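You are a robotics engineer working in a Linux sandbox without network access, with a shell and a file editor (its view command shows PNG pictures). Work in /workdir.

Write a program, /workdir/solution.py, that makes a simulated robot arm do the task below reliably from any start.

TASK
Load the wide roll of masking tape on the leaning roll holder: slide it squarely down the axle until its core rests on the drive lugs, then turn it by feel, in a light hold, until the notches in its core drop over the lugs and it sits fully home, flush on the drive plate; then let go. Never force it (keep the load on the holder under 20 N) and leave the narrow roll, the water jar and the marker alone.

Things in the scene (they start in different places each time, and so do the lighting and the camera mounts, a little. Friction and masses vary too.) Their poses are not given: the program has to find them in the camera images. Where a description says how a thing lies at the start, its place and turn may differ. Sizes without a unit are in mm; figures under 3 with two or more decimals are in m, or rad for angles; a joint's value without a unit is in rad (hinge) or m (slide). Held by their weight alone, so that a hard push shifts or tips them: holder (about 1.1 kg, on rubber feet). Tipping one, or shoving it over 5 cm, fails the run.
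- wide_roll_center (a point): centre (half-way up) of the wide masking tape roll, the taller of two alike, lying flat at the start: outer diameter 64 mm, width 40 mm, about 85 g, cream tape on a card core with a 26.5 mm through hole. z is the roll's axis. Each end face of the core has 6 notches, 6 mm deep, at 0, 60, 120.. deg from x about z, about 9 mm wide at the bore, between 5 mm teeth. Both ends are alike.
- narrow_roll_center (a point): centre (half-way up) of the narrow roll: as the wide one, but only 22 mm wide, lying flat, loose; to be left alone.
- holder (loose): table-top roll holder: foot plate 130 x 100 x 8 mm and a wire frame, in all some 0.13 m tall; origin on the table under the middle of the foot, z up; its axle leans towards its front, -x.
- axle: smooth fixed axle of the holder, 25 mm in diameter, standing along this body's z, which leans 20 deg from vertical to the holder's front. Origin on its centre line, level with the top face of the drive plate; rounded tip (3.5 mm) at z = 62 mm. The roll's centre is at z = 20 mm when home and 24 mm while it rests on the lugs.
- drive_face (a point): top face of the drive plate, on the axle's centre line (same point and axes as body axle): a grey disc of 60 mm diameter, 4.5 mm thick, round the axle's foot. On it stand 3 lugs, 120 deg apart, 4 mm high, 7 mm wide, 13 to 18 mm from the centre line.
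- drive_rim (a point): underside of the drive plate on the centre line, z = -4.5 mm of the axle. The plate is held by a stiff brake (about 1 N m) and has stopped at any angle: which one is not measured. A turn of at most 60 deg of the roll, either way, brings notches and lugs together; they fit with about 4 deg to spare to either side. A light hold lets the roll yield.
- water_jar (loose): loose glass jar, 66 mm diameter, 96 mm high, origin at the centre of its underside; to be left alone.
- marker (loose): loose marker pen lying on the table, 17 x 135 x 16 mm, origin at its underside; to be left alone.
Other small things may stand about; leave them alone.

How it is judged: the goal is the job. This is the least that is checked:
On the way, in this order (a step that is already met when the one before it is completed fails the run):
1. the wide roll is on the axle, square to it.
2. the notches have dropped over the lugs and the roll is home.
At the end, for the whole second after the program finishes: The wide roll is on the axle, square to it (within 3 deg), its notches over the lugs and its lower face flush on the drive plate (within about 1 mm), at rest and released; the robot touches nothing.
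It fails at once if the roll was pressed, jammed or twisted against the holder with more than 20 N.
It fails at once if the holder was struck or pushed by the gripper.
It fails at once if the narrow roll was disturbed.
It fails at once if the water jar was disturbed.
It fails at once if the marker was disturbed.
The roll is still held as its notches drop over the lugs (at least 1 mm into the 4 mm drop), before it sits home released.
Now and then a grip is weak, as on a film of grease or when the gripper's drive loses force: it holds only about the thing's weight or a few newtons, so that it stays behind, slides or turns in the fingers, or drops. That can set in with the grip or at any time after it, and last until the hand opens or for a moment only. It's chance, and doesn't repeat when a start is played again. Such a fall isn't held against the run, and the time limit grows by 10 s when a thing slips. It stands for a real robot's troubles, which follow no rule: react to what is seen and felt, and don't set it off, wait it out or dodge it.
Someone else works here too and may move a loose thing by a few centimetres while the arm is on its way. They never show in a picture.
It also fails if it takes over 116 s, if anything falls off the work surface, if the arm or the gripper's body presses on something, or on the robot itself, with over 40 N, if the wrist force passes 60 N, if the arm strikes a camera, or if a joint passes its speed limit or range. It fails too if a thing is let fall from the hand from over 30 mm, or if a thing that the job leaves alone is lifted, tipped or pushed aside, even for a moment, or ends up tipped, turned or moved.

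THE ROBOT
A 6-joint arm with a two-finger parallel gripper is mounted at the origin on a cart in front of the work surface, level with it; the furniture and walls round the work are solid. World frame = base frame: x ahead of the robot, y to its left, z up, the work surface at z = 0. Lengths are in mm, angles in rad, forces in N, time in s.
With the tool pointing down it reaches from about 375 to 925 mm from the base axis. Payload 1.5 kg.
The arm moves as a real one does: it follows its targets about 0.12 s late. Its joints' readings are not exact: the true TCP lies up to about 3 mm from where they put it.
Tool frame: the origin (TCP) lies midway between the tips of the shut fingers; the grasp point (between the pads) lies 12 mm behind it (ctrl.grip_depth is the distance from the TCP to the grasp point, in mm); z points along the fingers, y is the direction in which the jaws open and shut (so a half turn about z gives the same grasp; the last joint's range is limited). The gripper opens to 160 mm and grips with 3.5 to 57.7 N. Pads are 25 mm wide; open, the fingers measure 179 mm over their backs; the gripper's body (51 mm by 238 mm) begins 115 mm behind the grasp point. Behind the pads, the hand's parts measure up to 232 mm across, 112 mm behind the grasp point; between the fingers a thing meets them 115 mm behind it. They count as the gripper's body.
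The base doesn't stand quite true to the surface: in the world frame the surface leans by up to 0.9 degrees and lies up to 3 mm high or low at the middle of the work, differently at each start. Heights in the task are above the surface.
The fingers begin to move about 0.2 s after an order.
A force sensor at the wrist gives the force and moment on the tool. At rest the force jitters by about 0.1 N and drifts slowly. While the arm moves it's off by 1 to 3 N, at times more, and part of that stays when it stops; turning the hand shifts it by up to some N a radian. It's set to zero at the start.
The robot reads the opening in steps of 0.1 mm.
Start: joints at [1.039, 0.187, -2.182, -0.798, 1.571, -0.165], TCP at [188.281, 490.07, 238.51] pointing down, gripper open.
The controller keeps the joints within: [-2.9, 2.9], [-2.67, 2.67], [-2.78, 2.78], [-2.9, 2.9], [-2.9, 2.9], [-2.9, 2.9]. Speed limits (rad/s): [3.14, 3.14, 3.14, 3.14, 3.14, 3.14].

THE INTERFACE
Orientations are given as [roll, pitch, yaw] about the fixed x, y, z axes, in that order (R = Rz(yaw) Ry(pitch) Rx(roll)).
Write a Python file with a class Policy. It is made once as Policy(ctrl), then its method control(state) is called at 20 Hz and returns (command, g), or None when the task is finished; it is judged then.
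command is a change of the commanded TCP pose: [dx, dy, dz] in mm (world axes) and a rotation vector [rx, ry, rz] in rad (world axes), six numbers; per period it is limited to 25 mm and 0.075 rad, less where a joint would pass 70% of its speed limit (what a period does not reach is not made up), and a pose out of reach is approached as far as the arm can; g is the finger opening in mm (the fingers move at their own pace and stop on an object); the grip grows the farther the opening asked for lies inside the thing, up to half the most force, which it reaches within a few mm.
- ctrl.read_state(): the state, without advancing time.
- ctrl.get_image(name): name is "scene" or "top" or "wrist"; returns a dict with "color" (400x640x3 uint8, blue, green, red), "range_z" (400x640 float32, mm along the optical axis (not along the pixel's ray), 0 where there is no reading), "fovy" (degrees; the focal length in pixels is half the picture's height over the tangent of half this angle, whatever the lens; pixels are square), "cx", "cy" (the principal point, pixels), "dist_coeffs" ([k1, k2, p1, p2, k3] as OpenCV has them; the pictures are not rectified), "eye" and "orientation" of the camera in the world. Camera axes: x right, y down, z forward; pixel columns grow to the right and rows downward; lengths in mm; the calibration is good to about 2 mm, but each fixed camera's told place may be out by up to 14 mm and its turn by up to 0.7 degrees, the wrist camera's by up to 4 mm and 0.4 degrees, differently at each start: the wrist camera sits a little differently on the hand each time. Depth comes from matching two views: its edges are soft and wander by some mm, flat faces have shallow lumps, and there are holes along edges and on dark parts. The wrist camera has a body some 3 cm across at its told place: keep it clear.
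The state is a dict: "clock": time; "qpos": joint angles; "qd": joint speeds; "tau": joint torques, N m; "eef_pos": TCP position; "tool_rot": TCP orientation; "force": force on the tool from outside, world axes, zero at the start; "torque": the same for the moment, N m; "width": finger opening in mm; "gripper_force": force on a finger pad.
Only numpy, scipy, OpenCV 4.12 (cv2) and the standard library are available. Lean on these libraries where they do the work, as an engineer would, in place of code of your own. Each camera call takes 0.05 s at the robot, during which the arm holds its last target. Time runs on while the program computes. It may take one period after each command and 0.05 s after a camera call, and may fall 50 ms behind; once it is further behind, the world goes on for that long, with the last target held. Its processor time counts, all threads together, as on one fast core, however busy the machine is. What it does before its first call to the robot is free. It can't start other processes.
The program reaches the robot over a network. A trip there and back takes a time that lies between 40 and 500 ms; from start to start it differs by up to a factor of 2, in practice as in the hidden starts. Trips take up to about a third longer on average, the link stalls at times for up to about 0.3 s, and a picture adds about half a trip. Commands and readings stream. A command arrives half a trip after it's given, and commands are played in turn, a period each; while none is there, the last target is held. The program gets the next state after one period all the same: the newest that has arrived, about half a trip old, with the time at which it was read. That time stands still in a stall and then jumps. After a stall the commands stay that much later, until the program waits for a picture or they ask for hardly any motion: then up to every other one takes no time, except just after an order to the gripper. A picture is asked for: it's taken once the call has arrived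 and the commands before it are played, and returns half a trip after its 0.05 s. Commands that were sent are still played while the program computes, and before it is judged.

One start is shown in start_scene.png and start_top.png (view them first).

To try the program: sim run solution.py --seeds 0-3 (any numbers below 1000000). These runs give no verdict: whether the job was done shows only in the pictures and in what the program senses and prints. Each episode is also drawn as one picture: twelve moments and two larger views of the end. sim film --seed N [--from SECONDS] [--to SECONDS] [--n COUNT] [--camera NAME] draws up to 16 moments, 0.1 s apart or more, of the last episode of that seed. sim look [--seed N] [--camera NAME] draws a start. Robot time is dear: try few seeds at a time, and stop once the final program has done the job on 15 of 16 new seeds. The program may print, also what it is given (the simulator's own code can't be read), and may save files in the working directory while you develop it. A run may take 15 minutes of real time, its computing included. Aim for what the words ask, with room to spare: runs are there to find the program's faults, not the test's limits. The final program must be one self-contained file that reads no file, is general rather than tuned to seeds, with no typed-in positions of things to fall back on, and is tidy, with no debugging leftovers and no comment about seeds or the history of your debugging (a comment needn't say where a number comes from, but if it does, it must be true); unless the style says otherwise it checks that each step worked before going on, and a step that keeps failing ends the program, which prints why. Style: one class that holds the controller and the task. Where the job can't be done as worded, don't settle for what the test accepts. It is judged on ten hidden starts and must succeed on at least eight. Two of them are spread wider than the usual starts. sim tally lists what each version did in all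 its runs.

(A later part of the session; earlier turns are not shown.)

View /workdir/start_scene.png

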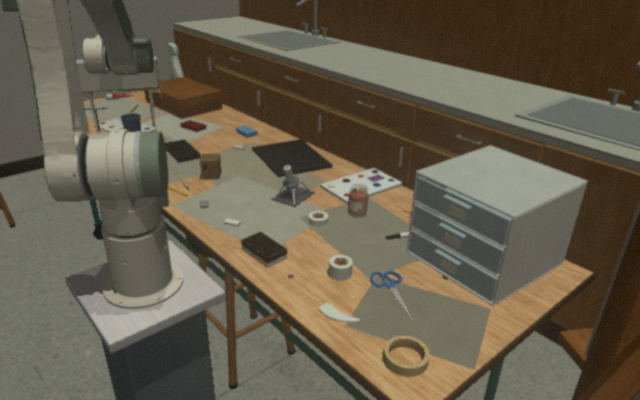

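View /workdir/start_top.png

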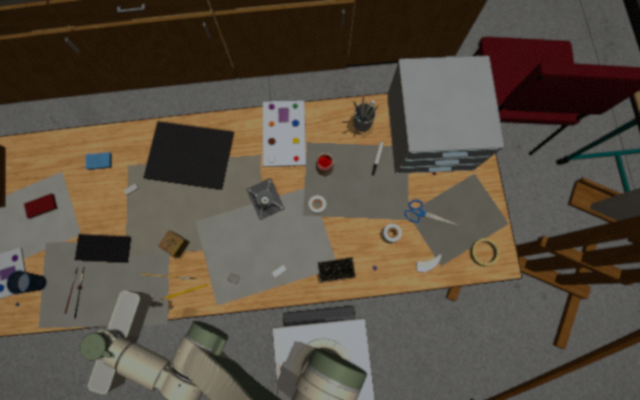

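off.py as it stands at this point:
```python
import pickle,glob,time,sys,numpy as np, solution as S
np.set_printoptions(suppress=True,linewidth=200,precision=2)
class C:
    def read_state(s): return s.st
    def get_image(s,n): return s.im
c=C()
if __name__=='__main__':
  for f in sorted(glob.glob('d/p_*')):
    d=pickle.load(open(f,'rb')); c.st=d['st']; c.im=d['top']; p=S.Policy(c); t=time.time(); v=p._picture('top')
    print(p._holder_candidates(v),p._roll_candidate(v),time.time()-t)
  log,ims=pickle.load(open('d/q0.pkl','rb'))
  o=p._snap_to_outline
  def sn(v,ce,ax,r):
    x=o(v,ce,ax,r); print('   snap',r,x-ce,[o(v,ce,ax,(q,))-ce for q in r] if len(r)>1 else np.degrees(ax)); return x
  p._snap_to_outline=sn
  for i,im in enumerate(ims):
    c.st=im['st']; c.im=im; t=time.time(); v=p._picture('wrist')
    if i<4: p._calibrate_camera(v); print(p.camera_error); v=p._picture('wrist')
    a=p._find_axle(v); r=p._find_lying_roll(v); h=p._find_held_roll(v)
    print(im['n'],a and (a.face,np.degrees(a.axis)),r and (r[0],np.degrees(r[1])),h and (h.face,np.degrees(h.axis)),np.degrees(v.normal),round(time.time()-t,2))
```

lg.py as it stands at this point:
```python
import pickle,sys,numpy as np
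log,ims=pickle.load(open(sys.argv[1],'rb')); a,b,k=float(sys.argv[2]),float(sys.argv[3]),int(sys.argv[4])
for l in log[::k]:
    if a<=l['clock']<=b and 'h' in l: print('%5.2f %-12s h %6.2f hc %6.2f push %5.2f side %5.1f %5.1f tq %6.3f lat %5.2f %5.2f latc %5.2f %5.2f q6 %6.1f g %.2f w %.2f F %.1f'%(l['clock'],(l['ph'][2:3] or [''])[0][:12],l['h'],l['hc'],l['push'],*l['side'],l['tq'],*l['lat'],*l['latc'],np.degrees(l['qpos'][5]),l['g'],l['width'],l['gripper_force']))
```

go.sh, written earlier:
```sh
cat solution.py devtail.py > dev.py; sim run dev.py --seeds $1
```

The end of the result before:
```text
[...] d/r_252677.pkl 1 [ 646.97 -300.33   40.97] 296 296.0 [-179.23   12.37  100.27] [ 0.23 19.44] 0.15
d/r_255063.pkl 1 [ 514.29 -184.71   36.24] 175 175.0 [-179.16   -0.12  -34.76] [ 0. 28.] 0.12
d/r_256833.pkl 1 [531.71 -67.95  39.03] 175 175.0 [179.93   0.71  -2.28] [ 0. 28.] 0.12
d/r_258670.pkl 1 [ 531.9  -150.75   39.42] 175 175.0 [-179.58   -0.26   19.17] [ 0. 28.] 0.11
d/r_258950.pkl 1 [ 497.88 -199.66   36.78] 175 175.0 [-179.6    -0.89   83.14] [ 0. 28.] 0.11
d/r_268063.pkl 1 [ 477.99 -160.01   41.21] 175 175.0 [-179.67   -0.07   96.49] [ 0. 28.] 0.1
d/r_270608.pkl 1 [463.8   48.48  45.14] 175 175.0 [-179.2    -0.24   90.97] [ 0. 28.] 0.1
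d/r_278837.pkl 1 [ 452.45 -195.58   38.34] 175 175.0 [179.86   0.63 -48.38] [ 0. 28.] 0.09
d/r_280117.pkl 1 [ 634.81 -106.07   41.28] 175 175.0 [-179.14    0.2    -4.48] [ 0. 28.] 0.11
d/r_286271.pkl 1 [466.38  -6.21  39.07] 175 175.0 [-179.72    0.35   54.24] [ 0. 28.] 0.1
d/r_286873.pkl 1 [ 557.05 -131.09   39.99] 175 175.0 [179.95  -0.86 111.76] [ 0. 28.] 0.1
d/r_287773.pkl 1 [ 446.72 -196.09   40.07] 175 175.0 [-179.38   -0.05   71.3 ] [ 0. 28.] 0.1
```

```bash
cd /workdir; sh go.sh 207; cp $(ls -t pics/film_*_207.png | head -1) b.png
```

View /workdir/b.png

```text
seed 207: ran (52.25 s, 0.98 s of it while the program computed)
  peaks (forces smoothed over 0.04 s; joint_speed as a share of its limit): {'wrist_N': 7.41, 'joint_speed': 0.48}; upsets: ['wide_roll was moved 16 mm at 9.1 s']
  printed:
      cam [ 2.65 -2.84  0.  ]
    [  3.1 s]   axle [514.35 242.4   68.54] [-18.71  -1.72] q [ 0.28  0.28 -2.14 -0.85  1.58 -1.99]
      grasp [ 616.   -300.     54.67] 0.0 0.0;  grasp [ 631.53 -301.99   41.18] 0.23 24.6;  grasp [ 646.75 -300.65   40.52] 0.23 20.2;[ 18.4 s]   held [ 2.48 -0.13 13.48] [-12.69  -0.1 ] w 64.07
    [ 18.4 s] roll picked up
    [ 22.9 s]   held [ 2.51 -0.02 13.29] [-13.04   0.04] w 64.07
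    [ 22.9 s]   axle [521.1  242.75  69.05] [-18.79  -1.35] q [ 0.24  0.3  -2.35 -1.07  1.57 -0.72]
    [ 24.6 s]   held [ 2.57  0.19 13.38] [-12.93  -0.06] w 64.07
      same 3675 [0.94 0.22 0.22 0.32 0.35]
    [ 30.2 s] roll started on the axle
    [ 40.1 s]   seen 3.56 kin 3.18
    [ 40.1 s] roll rests on the lugs, 3.6 mm above the plate
    [ 47.6 s] turned 9 deg, the hand sank 3.6 mm
    [ 48.1 s]   seen -0.18 kin -0.55
    [ 50.8 s]   seen 0.18 kin 59.21
    [ 50.8 s] released, gap to the plate seen as 0.2 mm
    [ 50.8 s] done: the roll is home and released
      max push 8.4 side 1.6 tq 0.077 lat [ 0.13 -0.37] d/r_252677.pkl
seed 207 drawn, picture: /workdir/pics/film_42_207.png
1 run
```

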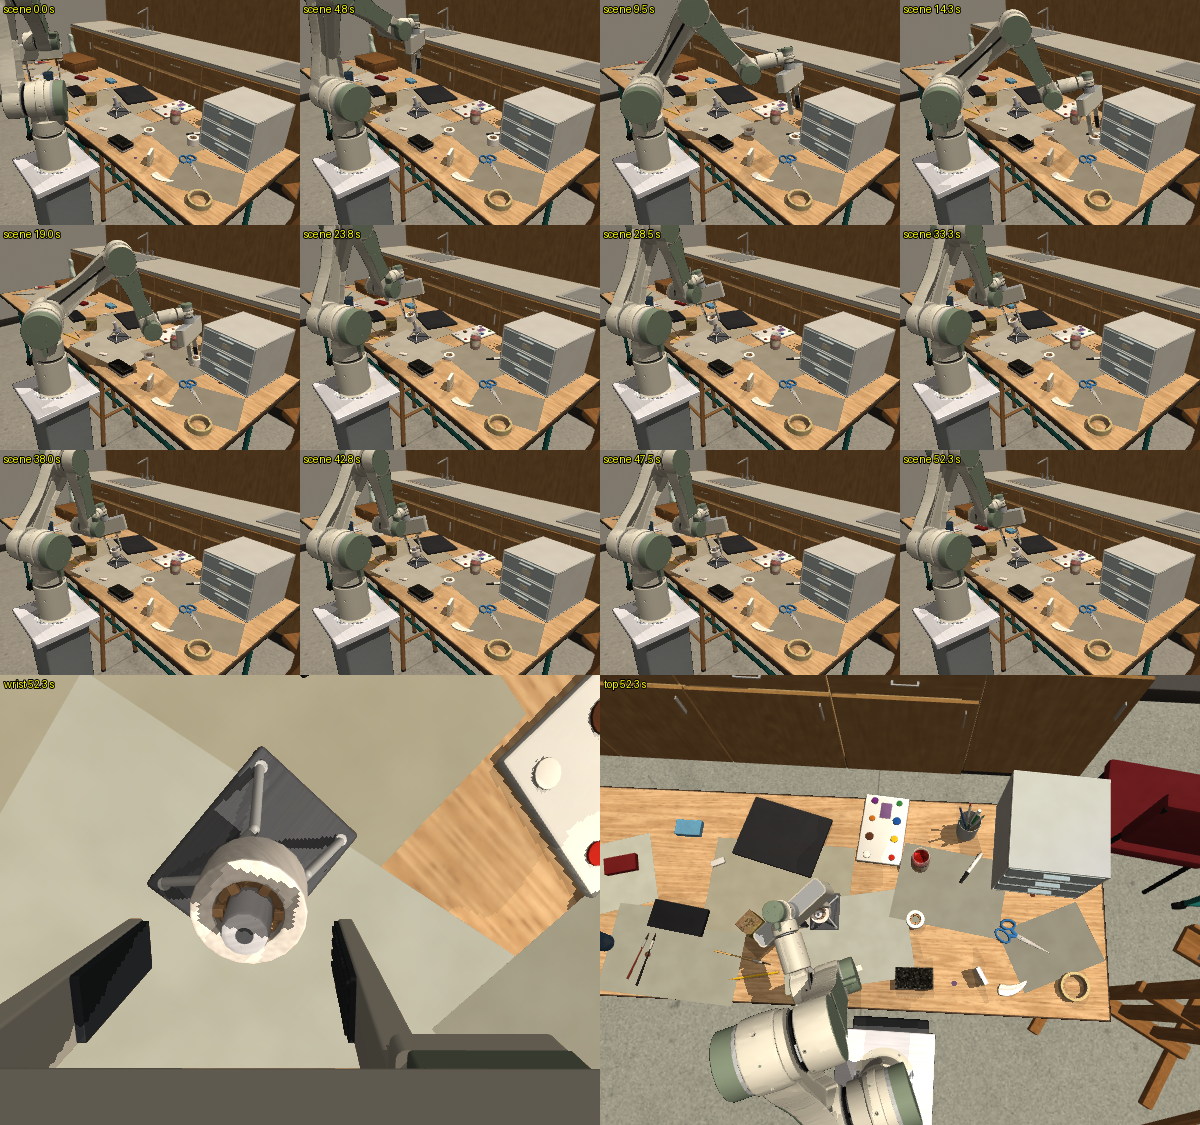

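```bash
cd /workdir; md5sum solution.py; awk 'length>112' solution.py; sim run solution.py --seeds 300-307 | grep -v -E "drawn|printed"
```

```text
67850c10089bd3ad16976b09583120d5  solution.py
seed 300: ran (47.38 s, 0.56 s of it while the program computed)
  peaks (forces smoothed over 0.04 s; joint_speed as a share of its limit): {'wrist_N': 6.73, 'joint_speed': 0.46}; upsets: ['wide_roll was moved 15 mm at 4.7 s']
    [ 11.3 s] roll picked up
    [ 21.6 s] roll started on the axle
    [ 31.1 s] roll rests on the lugs, 3.6 mm above the plate
    [ 42.6 s] turned 32 deg, the hand sank 3.6 mm
    [ 46.0 s] released, gap to the plate seen as -0.2 mm
    [ 46.0 s] done: the roll is home and released
seed 301: ran (47.84 s, 0.68 s of it while the program computed)
  peaks (forces smoothed over 0.04 s; joint_speed as a share of its limit): {'wrist_N': 7.22, 'joint_speed': 0.39}; upsets: ['wide_roll was moved 23 mm at 5.5 s']
    [ 13.1 s] roll picked up
    [ 25.1 s] roll started on the axle
    [ 35.7 s] roll rests on the lugs, 3.7 mm above the plate
    [ 43.4 s] turned 14 deg, the hand sank 3.7 mm
    [ 46.4 s] released, gap to the plate seen as 0.1 mm
    [ 46.4 s] done: the roll is home and released
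seed 302: ran (43.88 s, 0.64 s of it while the program computed)
  peaks (forces smoothed over 0.04 s; joint_speed as a share of its limit): {'wrist_N': 6.46, 'joint_speed': 0.5}; upsets: ['wide_roll was moved 35 mm at 4.4 s']
    [ 11.4 s] roll picked up
    [ 22.2 s] roll started on the axle
    [ 30.8 s] roll rests on the lugs, 3.7 mm above the plate
    [ 39.5 s] turned 22 deg, the hand sank 3.2 mm
    [ 42.5 s] released, gap to the plate seen as -0.2 mm
    [ 42.5 s] done: the roll is home and released
seed 303: ran (58.49 s, 0.71 s of it while the program computed)
  peaks (forces smoothed over 0.04 s; joint_speed as a share of its limit): {'wrist_N': 7.81, 'joint_speed': 0.44}
    [ 12.8 s] the grip does not hold
    [ 17.4 s] the grip does not hold
    [ 23.6 s] roll picked up
    [ 35.0 s] roll started on the axle
    [ 44.3 s] roll rests on the lugs, 3.7 mm above the plate
    [ 53.9 s] turned 26 deg, the hand sank 3.8 mm
    [ 57.1 s] released, gap to the plate seen as -0.2 mm
    [ 57.1 s] done: the roll is home and released
seed 304: ran (40.97 s, 0.49 s of it while the program computed)
  peaks (forces smoothed over 0.04 s; joint_speed as a share of its limit): {'wrist_N': 5.22, 'joint_speed': 0.51}
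    [ 11.9 s] roll picked up
    [ 22.4 s] roll started on the axle
    [ 39.6 s] released, gap to the plate seen as -0.2 mm
    [ 39.6 s] done: the roll is home and released
seed 305: ran (45.88 s, 0.55 s of it while the program computed)
  peaks (forces smoothed over 0.04 s; joint_speed as a share of its limit): {'wrist_N': 8.06, 'joint_speed': 0.44}; upsets: ['wide_roll was moved 32 mm at 4.9 s']
    [ 12.7 s] roll picked up
    [ 23.7 s] roll started on the axle
    [ 33.7 s] roll rests on the lugs, 3.7 mm above the plate
    [ 41.2 s] turned 15 deg, the hand sank 3.7 mm
    [ 44.5 s] released, gap to the plate seen as 0.1 mm
    [ 44.5 s] done: the roll is home and released
seed 306: ran (43.62 s, 0.54 s of it while the program computed)
  peaks (forces smoothed over 0.04 s; joint_speed as a share of its limit): {'wrist_N': 7.3, 'joint_speed': 0.5}; upsets: ['wide_roll was moved 31 mm at 4.3 s']
    [ 11.4 s] roll picked up
    [ 22.1 s] roll started on the axle
    [ 31.5 s] roll rests on the lugs, 3.7 mm above the plate
    [ 39.2 s] turned 17 deg, the hand sank 2.9 mm
    [ 42.2 s] released, gap to the plate seen as -0.1 mm
    [ 42.2 s] done: the roll is home and released
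seed 307: ran (45.99 s, 0.59 s of it while the program computed)
  peaks (forces smoothed over 0.04 s; joint_speed as a share of its limit): {'wrist_N': 7.88, 'joint_speed': 0.42}
    [ 12.4 s] roll picked up
    [ 24.2 s] roll started on the axle
    [ 34.6 s] roll rests on the lugs, 3.5 mm above the plate
    [ 41.2 s] turned 9 deg, the hand sank 3.6 mm
    [ 44.6 s] released, gap to the plate seen as 0.0 mm
    [ 44.6 s] done: the roll is home and released
8 run
```

```bash
cd /workdir; sim run solution.py --seeds 308-315 | grep -v -E "drawn|printed"; sh go.sh 303 | head -14
```

```text
seed 308: ran (41.28 s, 0.6 s of it while the program computed)
  peaks (forces smoothed over 0.04 s; joint_speed as a share of its limit): {'wrist_N': 8.11, 'joint_speed': 0.48}; upsets: ['wide_roll was moved 21 mm at 2.9 s']
    [ 12.1 s] roll picked up
    [ 22.4 s] roll started on the axle
    [ 39.8 s] released, gap to the plate seen as -0.1 mm
    [ 39.8 s] done: the roll is home and released
seed 309: ran (40.68 s, 0.62 s of it while the program computed)
  peaks (forces smoothed over 0.04 s; joint_speed as a share of its limit): {'wrist_N': 6.0, 'joint_speed': 0.52}
    [ 10.9 s] roll picked up
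    [ 21.0 s] roll started on the axle
    [ 29.8 s] roll rests on the lugs, 3.5 mm above the plate
    [ 36.2 s] turned 9 deg, the hand sank 3.6 mm
    [ 39.3 s] released, gap to the plate seen as -0.2 mm
    [ 39.3 s] done: the roll is home and released
seed 310: ran (48.0 s, 0.57 s of it while the program computed)
  peaks (forces smoothed over 0.04 s; joint_speed as a share of its limit): {'wrist_N': 7.59, 'joint_speed': 0.41}
    [ 12.0 s] roll picked up
    [ 22.7 s] roll started on the axle
    [ 31.7 s] roll rests on the lugs, 3.7 mm above the plate
    [ 43.2 s] turned 35 deg, the hand sank 3.8 mm
    [ 46.6 s] released, gap to the plate seen as -0.1 mm
    [ 46.6 s] done: the roll is home and released
seed 311: ran (53.61 s, 0.61 s of it while the program computed)
  peaks (forces smoothed over 0.04 s; joint_speed as a share of its limit): {'wrist_N': 7.46, 'joint_speed': 0.52}
    [ 12.7 s] roll picked up
    [ 24.6 s] roll started on the axle
    [ 34.6 s] roll rests on the lugs, 3.4 mm above the plate
    [ 48.8 s] turned 41 deg, the hand sank 4.4 mm
    [ 52.2 s] released, gap to the plate seen as -0.1 mm
    [ 52.2 s] done: the roll is home and released
seed 312: ran (46.53 s, 0.64 s of it while the program computed)
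  peaks (forces smoothed over 0.04 s; joint_speed as a share of its limit): {'wrist_N': 7.21, 'joint_speed': 0.42}; upsets: ['wide_roll was moved 31 mm at 5.0 s']
    [ 11.6 s] roll picked up
    [ 22.5 s] roll started on the axle
    [ 32.9 s] roll rests on the lugs, 3.8 mm above the plate
    [ 42.1 s] turned 22 deg, the hand sank 3.8 mm
    [ 45.1 s] released, gap to the plate seen as -0.1 mm
    [ 45.1 s] done: the roll is home and released
seed 313: ran (77.18 s, 0.59 s of it while the program computed)
  peaks (forces smoothed over 0.04 s; joint_speed as a share of its limit): {'wrist_N': 7.01, 'joint_speed': 0.55}; upsets: ['wide_roll was moved 16 mm at 5.4 s']
    [ 12.8 s] roll picked up
    [ 25.8 s] roll started on the axle
    [ 35.5 s] roll rests on the lugs, 3.7 mm above the plate
    [ 57.5 s] turned 33 deg, the hand sank 1.7 mm
    [ 58.0 s] taking a new hold of the roll on the axle
    [ 75.8 s] released, gap to the plate seen as -0.0 mm
    [ 75.8 s] done: the roll is home and released
seed 314: ran (48.92 s, 0.57 s of it while the program computed)
  peaks (forces smoothed over 0.04 s; joint_speed as a share of its limit): {'wrist_N': 7.26, 'joint_speed': 0.47}; upsets: ['wide_roll was moved 18 mm at 4.7 s']
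    [ 11.6 s] roll picked up
    [ 22.7 s] roll started on the axle
    [ 33.0 s] roll rests on the lugs, 3.6 mm above the plate
    [ 44.5 s] turned 36 deg, the hand sank 3.7 mm
    [ 47.5 s] released, gap to the plate seen as -0.0 mm
    [ 47.5 s] done: the roll is home and released
seed 315: ran (41.83 s, 0.56 s of it while the program computed)
  peaks (forces smoothed over 0.04 s; joint_speed as a share of its limit): {'wrist_N': 7.84, 'joint_speed': 0.52}
    [ 12.4 s] roll picked up
    [ 24.5 s] roll started on the axle
    [ 40.4 s] released, gap to the plate seen as -0.2 mm
    [ 40.4 s] done: the roll is home and released
8 run
seed 303: ran (52.33 s, 0.77 s of it while the program computed)
  peaks (forces smoothed over 0.04 s; joint_speed as a share of its limit): {'wrist_N': 7.29, 'joint_speed': 0.44}
  printed:
      cam [0.83 1.6  0.  ]
    [  3.4 s]   axle [547.97 217.95  62.59] [-19.13   2.35] q [ 0.22  0.36 -2.02 -0.81  1.58 -1.98]
      grasp [ 384.   -220.     36.63] 0.0 22.0;  grasp [ 396.77 -225.91   38.47] 0.0 28.0;[ 10.9 s] the grip does not hold
      grasp [ 396.08 -226.49   39.01] 0.0 28.0;[ 17.2 s]   held [ 0.04  0.05 14.  ] [-0.02 -0.08] w 63.62
    [ 17.2 s] roll picked up
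    [ 21.1 s]   held [-0.06  0.04 14.16] [ 0.01 -0.09] w 63.84
    [ 21.1 s]   axle [547.87 215.82  62.96] [-19.     2.96] q [ 0.19  0.53 -2.38 -1.67  1.47 -2.03]
    [ 23.1 s]   held [ 0.01  0.03 14.09] [-0.   -0.02] w 63.84
      same 1396 [0.99 0.13 0.09 0.02 0.29]
    [ 28.6 s] roll started on the axle
    [ 37.9 s]   seen 3.73 kin 3.36
```

```bash
cd /workdir; F=$(ls -t d/r_* | head -1); python3 - $F <<'E'
from off import *
log,ims=pickle.load(open(sys.argv[1],'rb'))
for l in log:
    if 10.3<l['clock']<11.5: print(round(l['clock'],2),l['g'],round(l['width'],2),round(l['gripper_force'],1),l['force'])
for f in sorted(glob.glob('d/r_*')):
  log,ims=pickle.load(open(f,'rb')); F=[l['gripper_force'] for l in log if l['g']==60 and l['width']<64.2]
  print(f,np.percentile(F,[0,2,10,50,100]))
E
sh go.sh 313; python3 lg.py $(ls -t d/r_* | head -1) 38 58 8
```

```text
10.33 60.0 83.96 0.0 [0.32 0.44 0.1 ]
10.37 60.0 83.96 0.0 [0.04 0.44 0.29]
10.45 60.0 83.96 0.0 [0.15 0.41 0.51]
10.5 60.0 82.49 0.0 [0.21 0.47 0.46]
10.51 60.0 81.7 0.0 [0.14 0.54 0.44]
10.54 60.0 77.18 0.0 [0.04 0.78 0.51]
10.59 60.0 68.36 0.0 [0.19 0.75 0.47]
10.68 60.0 63.84 28.9 [0.26 0.88 0.59]
10.72 60.0 63.84 28.9 [0.12 0.93 1.12]
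10.78 60.0 63.84 28.8 [0.03 0.98 1.8 ]
10.82 60.0 63.73 16.2 [0.21 0.37 0.53]
10.9 84.0 63.96 2.6 [0.39 0.55 0.63]
10.95 84.0 63.96 2.3 [0.44 0.43 0.5 ]
11.0 84.0 63.96 2.3 [0.27 0.41 0.59]
11.05 84.0 63.96 2.3 [0.17 0.46 0.56]
11.1 84.0 63.96 2.3 [0.35 0.52 0.64]
11.15 84.0 63.96 2.3 [0.24 0.49 0.65]
11.2 84.0 63.96 2.3 [0.38 0.47 0.55]
11.25 84.0 63.96 2.3 [0.49 0.55 0.54]
11.3 84.0 63.96 2.3 [0.37 0.51 0.46]
11.3 84.0 63.96 2.3 [0.37 0.51 0.46]
11.35 84.0 63.96 2.3 [0.39 0.48 0.6 ]
11.45 84.0 73.56 0.0 [-0.03  0.52  0.39]
11.49 84.0 79.55 0.0 [0.21 0.51 0.66]
d/r_236074.pkl [28.81 28.81 28.81 28.81 29.05]
d/r_238417.pkl [28.84 28.84 28.84 28.84 29.1 ]
d/r_238827.pkl [28.84 28.84 28.85 28.85 28.9 ]
d/r_250793.pkl [28.84 28.84 28.84 28.85 28.86]
d/r_252677.pkl [28.85 28.85 28.85 28.85 28.87]
d/r_255063.pkl [28.84 28.84 28.84 28.84 28.86]
d/r_256833.pkl [ 6.89 28.84 28.84 28.85 29.08]
d/r_258670.pkl [28.84 28.84 28.84 28.85 29.05]
d/r_258950.pkl [28.83 28.83 28.83 28.83 28.84]
d/r_268063.pkl [28.84 28.84 28.85 28.85 28.87]
d/r_270608.pkl [28.84 28.84 28.84 28.85 28.87]
d/r_271514.pkl [10.24 10.24 10.24 10.24 28.86]
d/r_278837.pkl [28.84 28.84 28.85 28.85 28.89]
d/r_280117.pkl [28.84 28.84 28.85 28.85 28.9 ]
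d/r_286271.pkl [28.56 28.56 28.56 28.56 28.87]
d/r_286873.pkl [ 0.   28.84 28.84 28.85 28.86]
d/r_287773.pkl [ 0.15 28.84 28.84 28.84 28.85]
seed 313: ran (76.14 s, 0.69 s of it while the program computed)
  peaks (forces smoothed over 0.04 s; joint_speed as a share of its limit): {'wrist_N': 7.44, 'joint_speed': 0.55}; upsets: ['wide_roll was moved 16 mm at 5.4 s']
  printed:
      cam [ 2.61 -0.95  0.  ]
    [  2.9 s]   axle [485.68 316.34  62.54] [-19.26  -5.75] q [ 0.44  0.35 -2.02 -0.8   1.58 -1.98]
      grasp [ 416.   -100.     32.88] 0.0 11.5;  grasp [ 418.32 -104.74   37.57] 0.0 28.0;[ 12.8 s]   held [ 0.48  0.05 13.6 ] [0.12 0.27] w 63.62
    [ 12.8 s] roll picked up
    [ 18.3 s]   held [ 0.32  0.08 13.64] [0.2 0.2] w 63.62
    [ 18.3 s]   axle [486.68 315.36  62.72] [-19.47  -4.99] q [ 0.33  0.56 -2.46 -1.81  1.56 -2.09]
    [ 20.2 s]   held [ 0.26  0.11 13.57] [0.1  0.27] w 63.62
      same 1229 [0.97 0.15 0.08 0.03 0.39]
    [ 25.8 s] roll started on the axle
    [ 35.5 s]   seen 3.71 kin 3.29
    [ 35.5 s] roll rests on the lugs, 3.7 mm above the plate
    [ 57.6 s] turned 33 deg, the hand sank 1.8 mm
    [ 58.0 s]   seen 2.69 kin 1.5
    [ 58.0 s] taking a new hold of the roll on the axle
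    [ 59.8 s]   seen 3.15 kin 1.48
    [ 72.0 s]   seen -0.0 kin -0.67
    [ 74.7 s]   seen 0.04 kin 59.04
    [ 74.7 s] released, gap to the plate seen as 0.0 mm
    [ 74.7 s] done: the roll is home and released
      max push 7.4 side 4.0 tq 0.071 lat [-0.26  0.69] d/r_222240.pkl
seed 313 drawn, picture: /workdir/pics/film_60_313.png
1 run
38.35 _turn_home   h   3.18 hc   3.29 push  5.44 side   2.3   2.0 tq  0.063 lat  0.59 -0.16 latc  1.12  0.16 q6  -97.7 g 63.92 w 64.07 F 3.8
38.74 _turn_home   h   2.77 hc   3.27 push  2.45 side   2.5   3.0 tq  0.054 lat  0.57 -0.14 latc  1.40  0.44 q6  -95.3 g 63.92 w 63.96 F 1.8
39.15 _turn_home   h   2.81 hc   3.15 push  1.25 side   1.1   1.5 tq  0.015 lat  0.67 -0.09 latc  1.58  0.65 q6  -92.9 g 63.92 w 63.96 F 2.5
39.50 _turn_home   h   2.77 hc   3.06 push  2.20 side  -0.5  -0.2 tq  0.006 lat  0.85 -0.03 latc  1.59  0.67 q6  -92.5 g 63.82 w 63.96 F 2.5
39.93 _turn_home   h   2.83 hc   2.92 push  0.97 side   0.2  -0.2 tq -0.012 lat  1.39  0.49 latc  1.58  0.67 q6  -91.4 g 63.82 w 63.96 F 5.0
40.36 _turn_home   h   2.97 hc   2.70 push -0.52 side   0.2  -0.2 tq  0.007 lat  1.45  0.81 latc  1.58  0.67 q6  -91.3 g 63.82 w 63.96 F 5.0
40.76 _turn_home   h   2.84 hc   2.47 push  0.85 side  -0.2  -0.1 tq  0.010 lat  1.63  0.91 latc  1.58  0.67 q6  -91.3 g 63.82 w 63.96 F 5.0
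41.14 _turn_home   h   2.71 hc   2.40 push  3.89 side  -0.8  -0.4 tq -0.006 lat  1.66  0.94 latc  1.57  0.66 q6  -91.3 g 63.82 w 63.96 F 5.0
41.54 _turn_home   h   2.65 hc   2.40 push  4.52 side   0.3  -0.3 tq  0.033 lat  1.86  1.00 latc  1.55  0.65 q6  -89.8 g 63.82 w 63.96 F 5.0
41.96 _turn_home   h   2.60 hc   2.40 push  5.20 side   0.0  -0.1 tq  0.025 lat  1.94  0.95 latc  1.55  0.65 q6  -87.4 g 63.82 w 63.96 F 5.0
42.36 _turn_home   h   2.51 hc   2.40 push  5.32 side   0.7  -0.0 tq  0.040 lat  1.92  0.85 latc  1.56  0.65 q6  -85.0 g 63.82 w 63.96 F 5.0
42.76 _turn_home   h   2.40 hc   2.40 push  5.01 side   0.9   0.1 tq  0.024 lat  1.76  0.69 latc  1.58  0.66 q6  -82.6 g 63.82 w 63.96 F 5.0
43.15 _turn_home   h   2.19 hc   2.40 push  3.79 side   1.0   0.1 tq  0.019 lat  1.26  0.62 latc  1.65  0.67 q6  -80.2 g 63.82 w 63.96 F 5.0
43.55 _turn_home   h   2.06 hc   2.39 push  2.96 side   0.5   0.1 tq  0.008 lat  1.02  0.62 latc  1.65  0.67 q6  -79.0 g 63.82 w 63.96 F 5.0
43.95 _turn_home   h   2.06 hc   2.35 push  2.80 side   0.4   0.3 tq  0.007 lat  1.02  0.59 latc  1.65  0.67 q6  -79.0 g 63.82 w 63.96 F 5.0
44.37 _turn_home   h   2.11 hc   2.31 push  2.44 side   0.2   0.2 tq  0.010 lat  1.07  0.60 latc  1.65  0.67 q6  -79.0 g 63.82 w 63.96 F 5.0
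44.72 _turn_home   h   2.12 hc   2.24 push  2.18 side  -0.4  -0.1 tq -0.014 lat  1.18  0.66 latc  1.65  0.67 q6  -79.0 g 63.82 w 63.96 F 5.0
44.98 _turn_home   h   2.13 hc   2.09 push  2.13 side  -0.4   0.1 tq  0.005 lat  1.29  0.70 latc  1.65  0.67 q6  -79.0 g 63.82 w 63.96 F 5.0
45.52 _turn_home   h   2.16 hc   1.79 push  1.61 side  -0.9   0.0 tq -0.010 lat  1.48  0.85 latc  1.62  0.67 q6  -79.0 g 63.82 w 63.96 F 5.0
45.95 _turn_home   h   1.93 hc   1.54 push  2.38 side  -1.2  -0.1 tq -0.011 lat  1.59  0.91 latc  1.56  0.66 q6  -79.0 g 63.82 w 63.96 F 5.0
46.33 _turn_home   h   1.65 hc   1.53 push  3.45 side  -1.0   0.1 tq -0.026 lat  1.56  0.93 latc  1.48  0.66 q6  -79.0 g 63.82 w 63.96 F 5.0
46.61 _turn_home   h   1.59 hc   1.53 push  3.62 side  -1.0   0.2 tq -0.021 lat  1.53  0.91 latc  1.42  0.67 q6  -79.0 g 63.82 w 63.96 F 5.0
47.10 _turn_home   h   1.54 hc   1.53 push  3.80 side  -1.0   0.2 tq -0.019 lat  1.50  0.88 latc  1.36  0.68 q6  -79.0 g 63.82 w 63.96 F 5.0
47.52 _turn_home   h   1.51 hc   1.53 push  3.95 side  -0.9   0.3 tq  0.003 lat  1.49  0.88 latc  1.31  0.69 q6  -79.0 g 63.82 w 63.96 F 5.0
47.95 _turn_home   h   1.56 hc   1.53 push  3.65 side  -0.4   0.5 tq -0.011 lat  1.41  0.82 latc  1.29  0.71 q6  -79.0 g 63.82 w 63.96 F 5.0
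48.36 _turn_home   h   1.56 hc   1.53 push  3.67 side   0.0   0.6 tq -0.003 lat  1.35  0.78 latc  1.28  0.71 q6  -79.0 g 63.82 w 63.96 F 5.0
48.77 _turn_home   h   1.56 hc   1.53 push  3.64 side  -0.1   0.7 tq -0.005 lat  1.33  0.76 latc  1.28  0.73 q6  -78.9 g 63.82 w 63.96 F 5.0
49.15 _turn_home   h   1.56 hc   1.53 push  3.50 side   0.1   0.5 tq -0.013 lat  1.33  0.76 latc  1.28  0.74 q6  -78.9 g 63.82 w 63.96 F 5.0
49.54 _turn_home   h   1.56 hc   1.53 push  3.53 side  -0.0   0.5 tq  0.006 lat  1.33  0.76 latc  1.29  0.76 q6  -78.9 g 63.82 w 63.96 F 5.0
49.96 _turn_home   h   1.56 hc   1.53 push  3.78 side   0.0   0.6 tq  0.003 lat  1.33  0.76 latc  1.29  0.77 q6  -78.9 g 63.82 w 63.96 F 5.0
50.36 _turn_home   h   1.56 hc   1.53 push  3.55 side  -0.0   0.7 tq  0.001 lat  1.33  0.76 latc  1.29  0.80 q6  -78.9 g 63.82 w 63.96 F 5.0
50.73 _turn_home   h   1.53 hc   1.53 push  3.88 side   0.1   0.7 tq  0.000 lat  1.31  0.75 latc  1.29  0.82 q6  -78.9 g 63.82 w 63.96 F 5.0
51.16 _turn_home   h   1.46 hc   1.53 push  3.75 side   0.2   0.8 tq  0.003 lat  1.27  0.64 latc  1.30  0.85 q6  -78.9 g 63.82 w 63.96 F 5.0
51.52 _turn_home   h   1.45 hc   1.53 push  3.78 side   0.4   0.6 tq -0.005 lat  1.24  0.65 latc  1.31  0.89 q6  -78.9 g 63.82 w 63.96 F 5.0
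51.96 _turn_home   h   1.46 hc   1.53 push  4.01 side   0.6   0.5 tq  0.001 lat  1.19  0.70 latc  1.33  0.91 q6  -78.9 g 63.82 w 63.96 F 5.0
52.34 _turn_home   h   1.45 hc   1.53 push  4.14 side   0.7   0.3 tq -0.009 lat  1.16  0.74 latc  1.36  0.92 q6  -78.9 g 63.82 w 63.96 F 5.0
52.76 _turn_home   h   1.40 hc   1.53 push  4.59 side   0.6   0.1 tq -0.006 lat  1.19  0.79 latc  1.40  0.93 q6  -78.9 g 63.82 w 63.96 F 5.0
53.16 _turn_home   h   1.38 hc   1.53 push  4.73 side   0.6  -0.3 tq -0.012 lat  1.20  0.85 latc  1.42  0.92 q6  -78.9 g 63.82 w 63.96 F 5.0
53.52 _turn_home   h   1.37 hc   1.53 push  4.62 side   0.9  -0.7 tq  0.001 lat  1.21  0.88 latc  1.47  0.89 q6  -78.9 g 63.82 w 63.96 F 5.0
53.96 _turn_home   h   1.42 hc   1.53 push  4.02 side   0.7  -0.8 tq -0.014 lat  1.23  0.91 latc  1.51  0.83 q6  -78.9 g 63.82 w 63.96 F 5.0
54.34 _turn_home   h   1.43 hc   1.53 push  4.25 side   0.8  -1.0 tq -0.011 lat  1.24  0.93 latc  1.57  0.75 q6  -78.9 g 63.82 w 63.96 F 5.0
54.75 _turn_home   h   1.44 hc   1.53 push  4.21 side   0.6  -1.1 tq -0.009 lat  1.25  0.94 latc  1.61  0.67 q6  -79.0 g 63.82 w 63.96 F 5.0
55.13 _turn_home   h   1.44 hc   1.53 push  4.41 side   0.3  -1.2 tq -0.005 lat  1.26  0.95 latc  1.65  0.58 q6  -79.0 g 63.82 w 63.96 F 5.0
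55.52 _turn_home   h   1.42 hc   1.53 push  4.55 side   0.2  -0.7 tq -0.001 lat  1.29  0.94 latc  1.66  0.53 q6  -79.0 g 63.82 w 63.96 F 5.0
55.97 _turn_home   h   1.45 hc   1.53 push  4.13 side  -0.4  -0.2 tq  0.004 lat  1.35  0.89 latc  1.66  0.51 q6  -79.0 g 63.82 w 63.96 F 5.0
56.37 _turn_home   h   1.45 hc   1.53 push  3.70 side  -0.6  -0.0 tq -0.008 lat  1.41  0.79 latc  1.65  0.51 q6  -79.0 g 63.82 w 63.96 F 5.0
56.76 _turn_home   h   1.45 hc   1.53 push  3.45 side  -0.7   0.4 tq  0.006 lat  1.45  0.72 latc  1.61  0.53 q6  -79.0 g 63.82 w 63.96 F 5.0
57.15 _turn_home   h   1.47 hc   1.52 push  2.99 side  -0.8   0.5 tq -0.001 lat  1.48  0.68 latc  1.56  0.55 q6  -79.0 g 63.82 w 63.96 F 5.0
57.56 _look        h   1.49 hc   1.51 push  2.88 side  -1.2   0.6 tq -0.019 lat  1.52  0.65 latc  1.50  0.59 q6  -79.0 g 63.82 w 63.96 F 5.0
```

```bash
cd /workdir; md5sum solution.py; sim tally | tail -30; grep -n -i -E "seed|open\(|pickle|debug" solution.py; cp $(ls -t pics/film_*_313.png | sed -n 2p) b.png; rm -f dev.py devf.py fault.py probe*.py t.py t2.py t3.py t4.py
```

View /workdir/b.png

```text
67850c10089bd3ad16976b09583120d5  solution.py
versions 1-3: 6 runs
version 4, dev.py: 1 runs, on seeds 0; peak wrist force 9 N, highest fall 0 mm, largest shift of a thing to be left alone 0 mm
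version 5, dev.py: 4 runs, on seeds 1-4; peak wrist force 8 N, highest fall 0 mm, largest shift of a thing to be left alone 0 mm
version 6, dev.py: 6 runs, on seeds 5-10; peak wrist force 19 N, highest fall 0 mm, largest shift of a thing to be left alone 0 mm
version 7, devf.py: 1 runs, on seeds 11; peak wrist force 7 N, highest fall 0 mm, largest shift of a thing to be left alone 0 mm
version 8, devf.py: 2 runs, on seeds 12-13; peak wrist force 7 N, highest fall 119 mm, largest shift of a thing to be left alone 1 mm
version 9, devf.py: 3 runs, on seeds 10-12; peak wrist force 7 N, highest fall 0 mm, largest shift of a thing to be left alone 0 mm
version 10, devf.py: 1 runs, on seeds 14; peak wrist force 11 N, highest fall 0 mm, largest shift of a thing to be left alone 0 mm
version 11, solution.py: 8 runs, on seeds 100-107; peak wrist force 8 N, highest fall 110 mm, largest shift of a thing to be left alone 0 mm
version 12, solution.py: 8 runs, on seeds 200-207; peak wrist force 8 N, highest fall 0 mm, largest shift of a thing to be left alone 0 mm
version 13, dev.py: 1 runs, on seeds 207; peak wrist force 4 N, highest fall 0 mm, largest shift of a thing to be left alone 0 mm
version 14, dev.py: 3 runs, on seeds 207,303,313; peak wrist force 7 N, highest fall 0 mm, largest shift of a thing to be left alone 0 mm
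version 15, solution.py as it stands: 16 runs, on seeds 300-315; peak wrist force 8 N, highest fall 0 mm, largest shift of a thing to be left alone 0 mm
```

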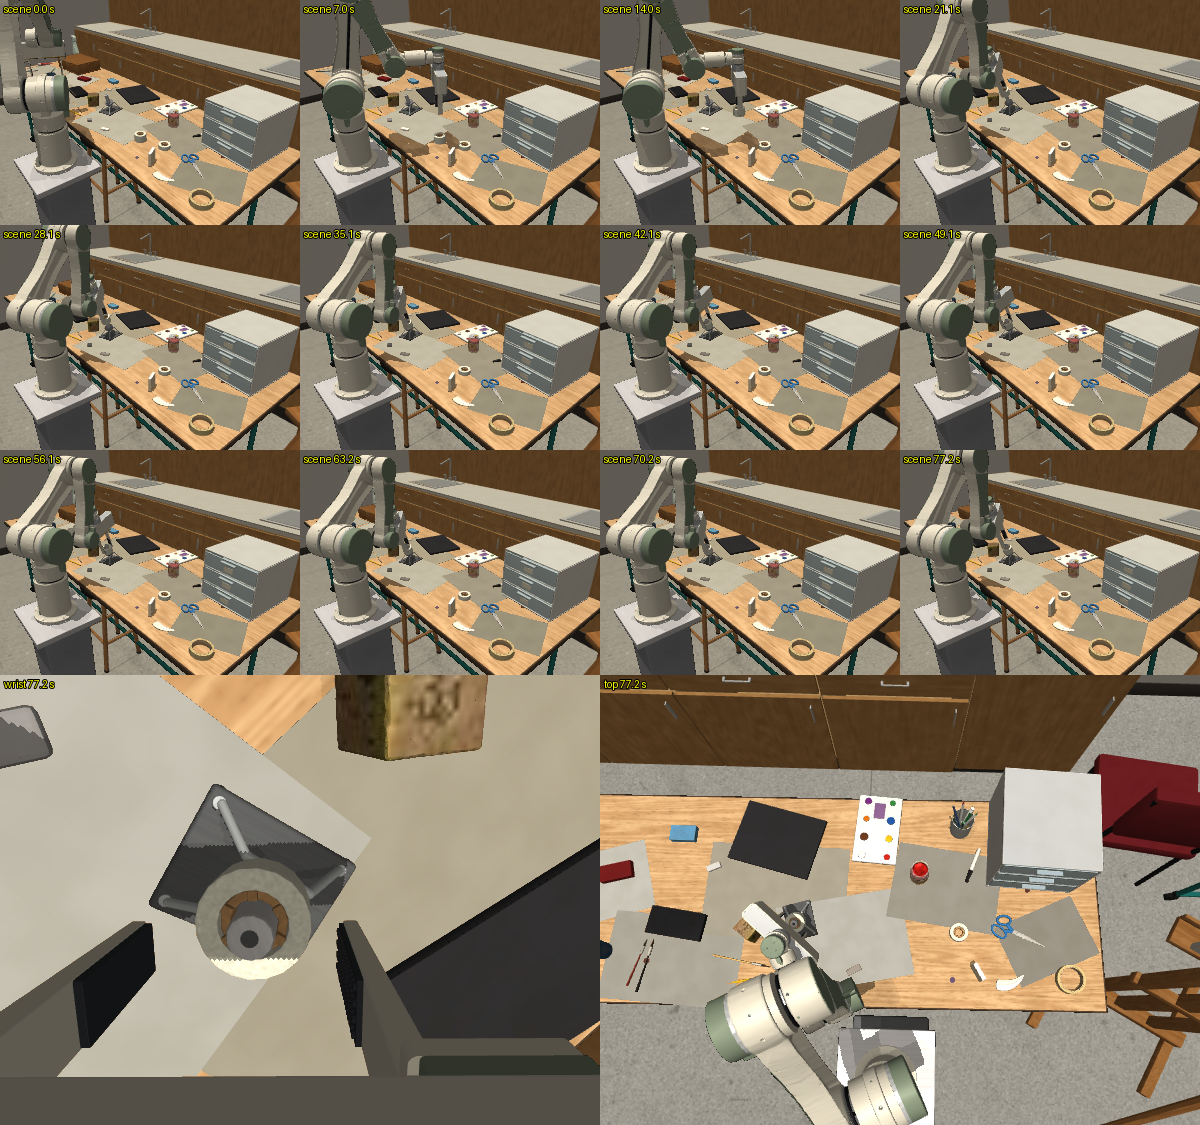

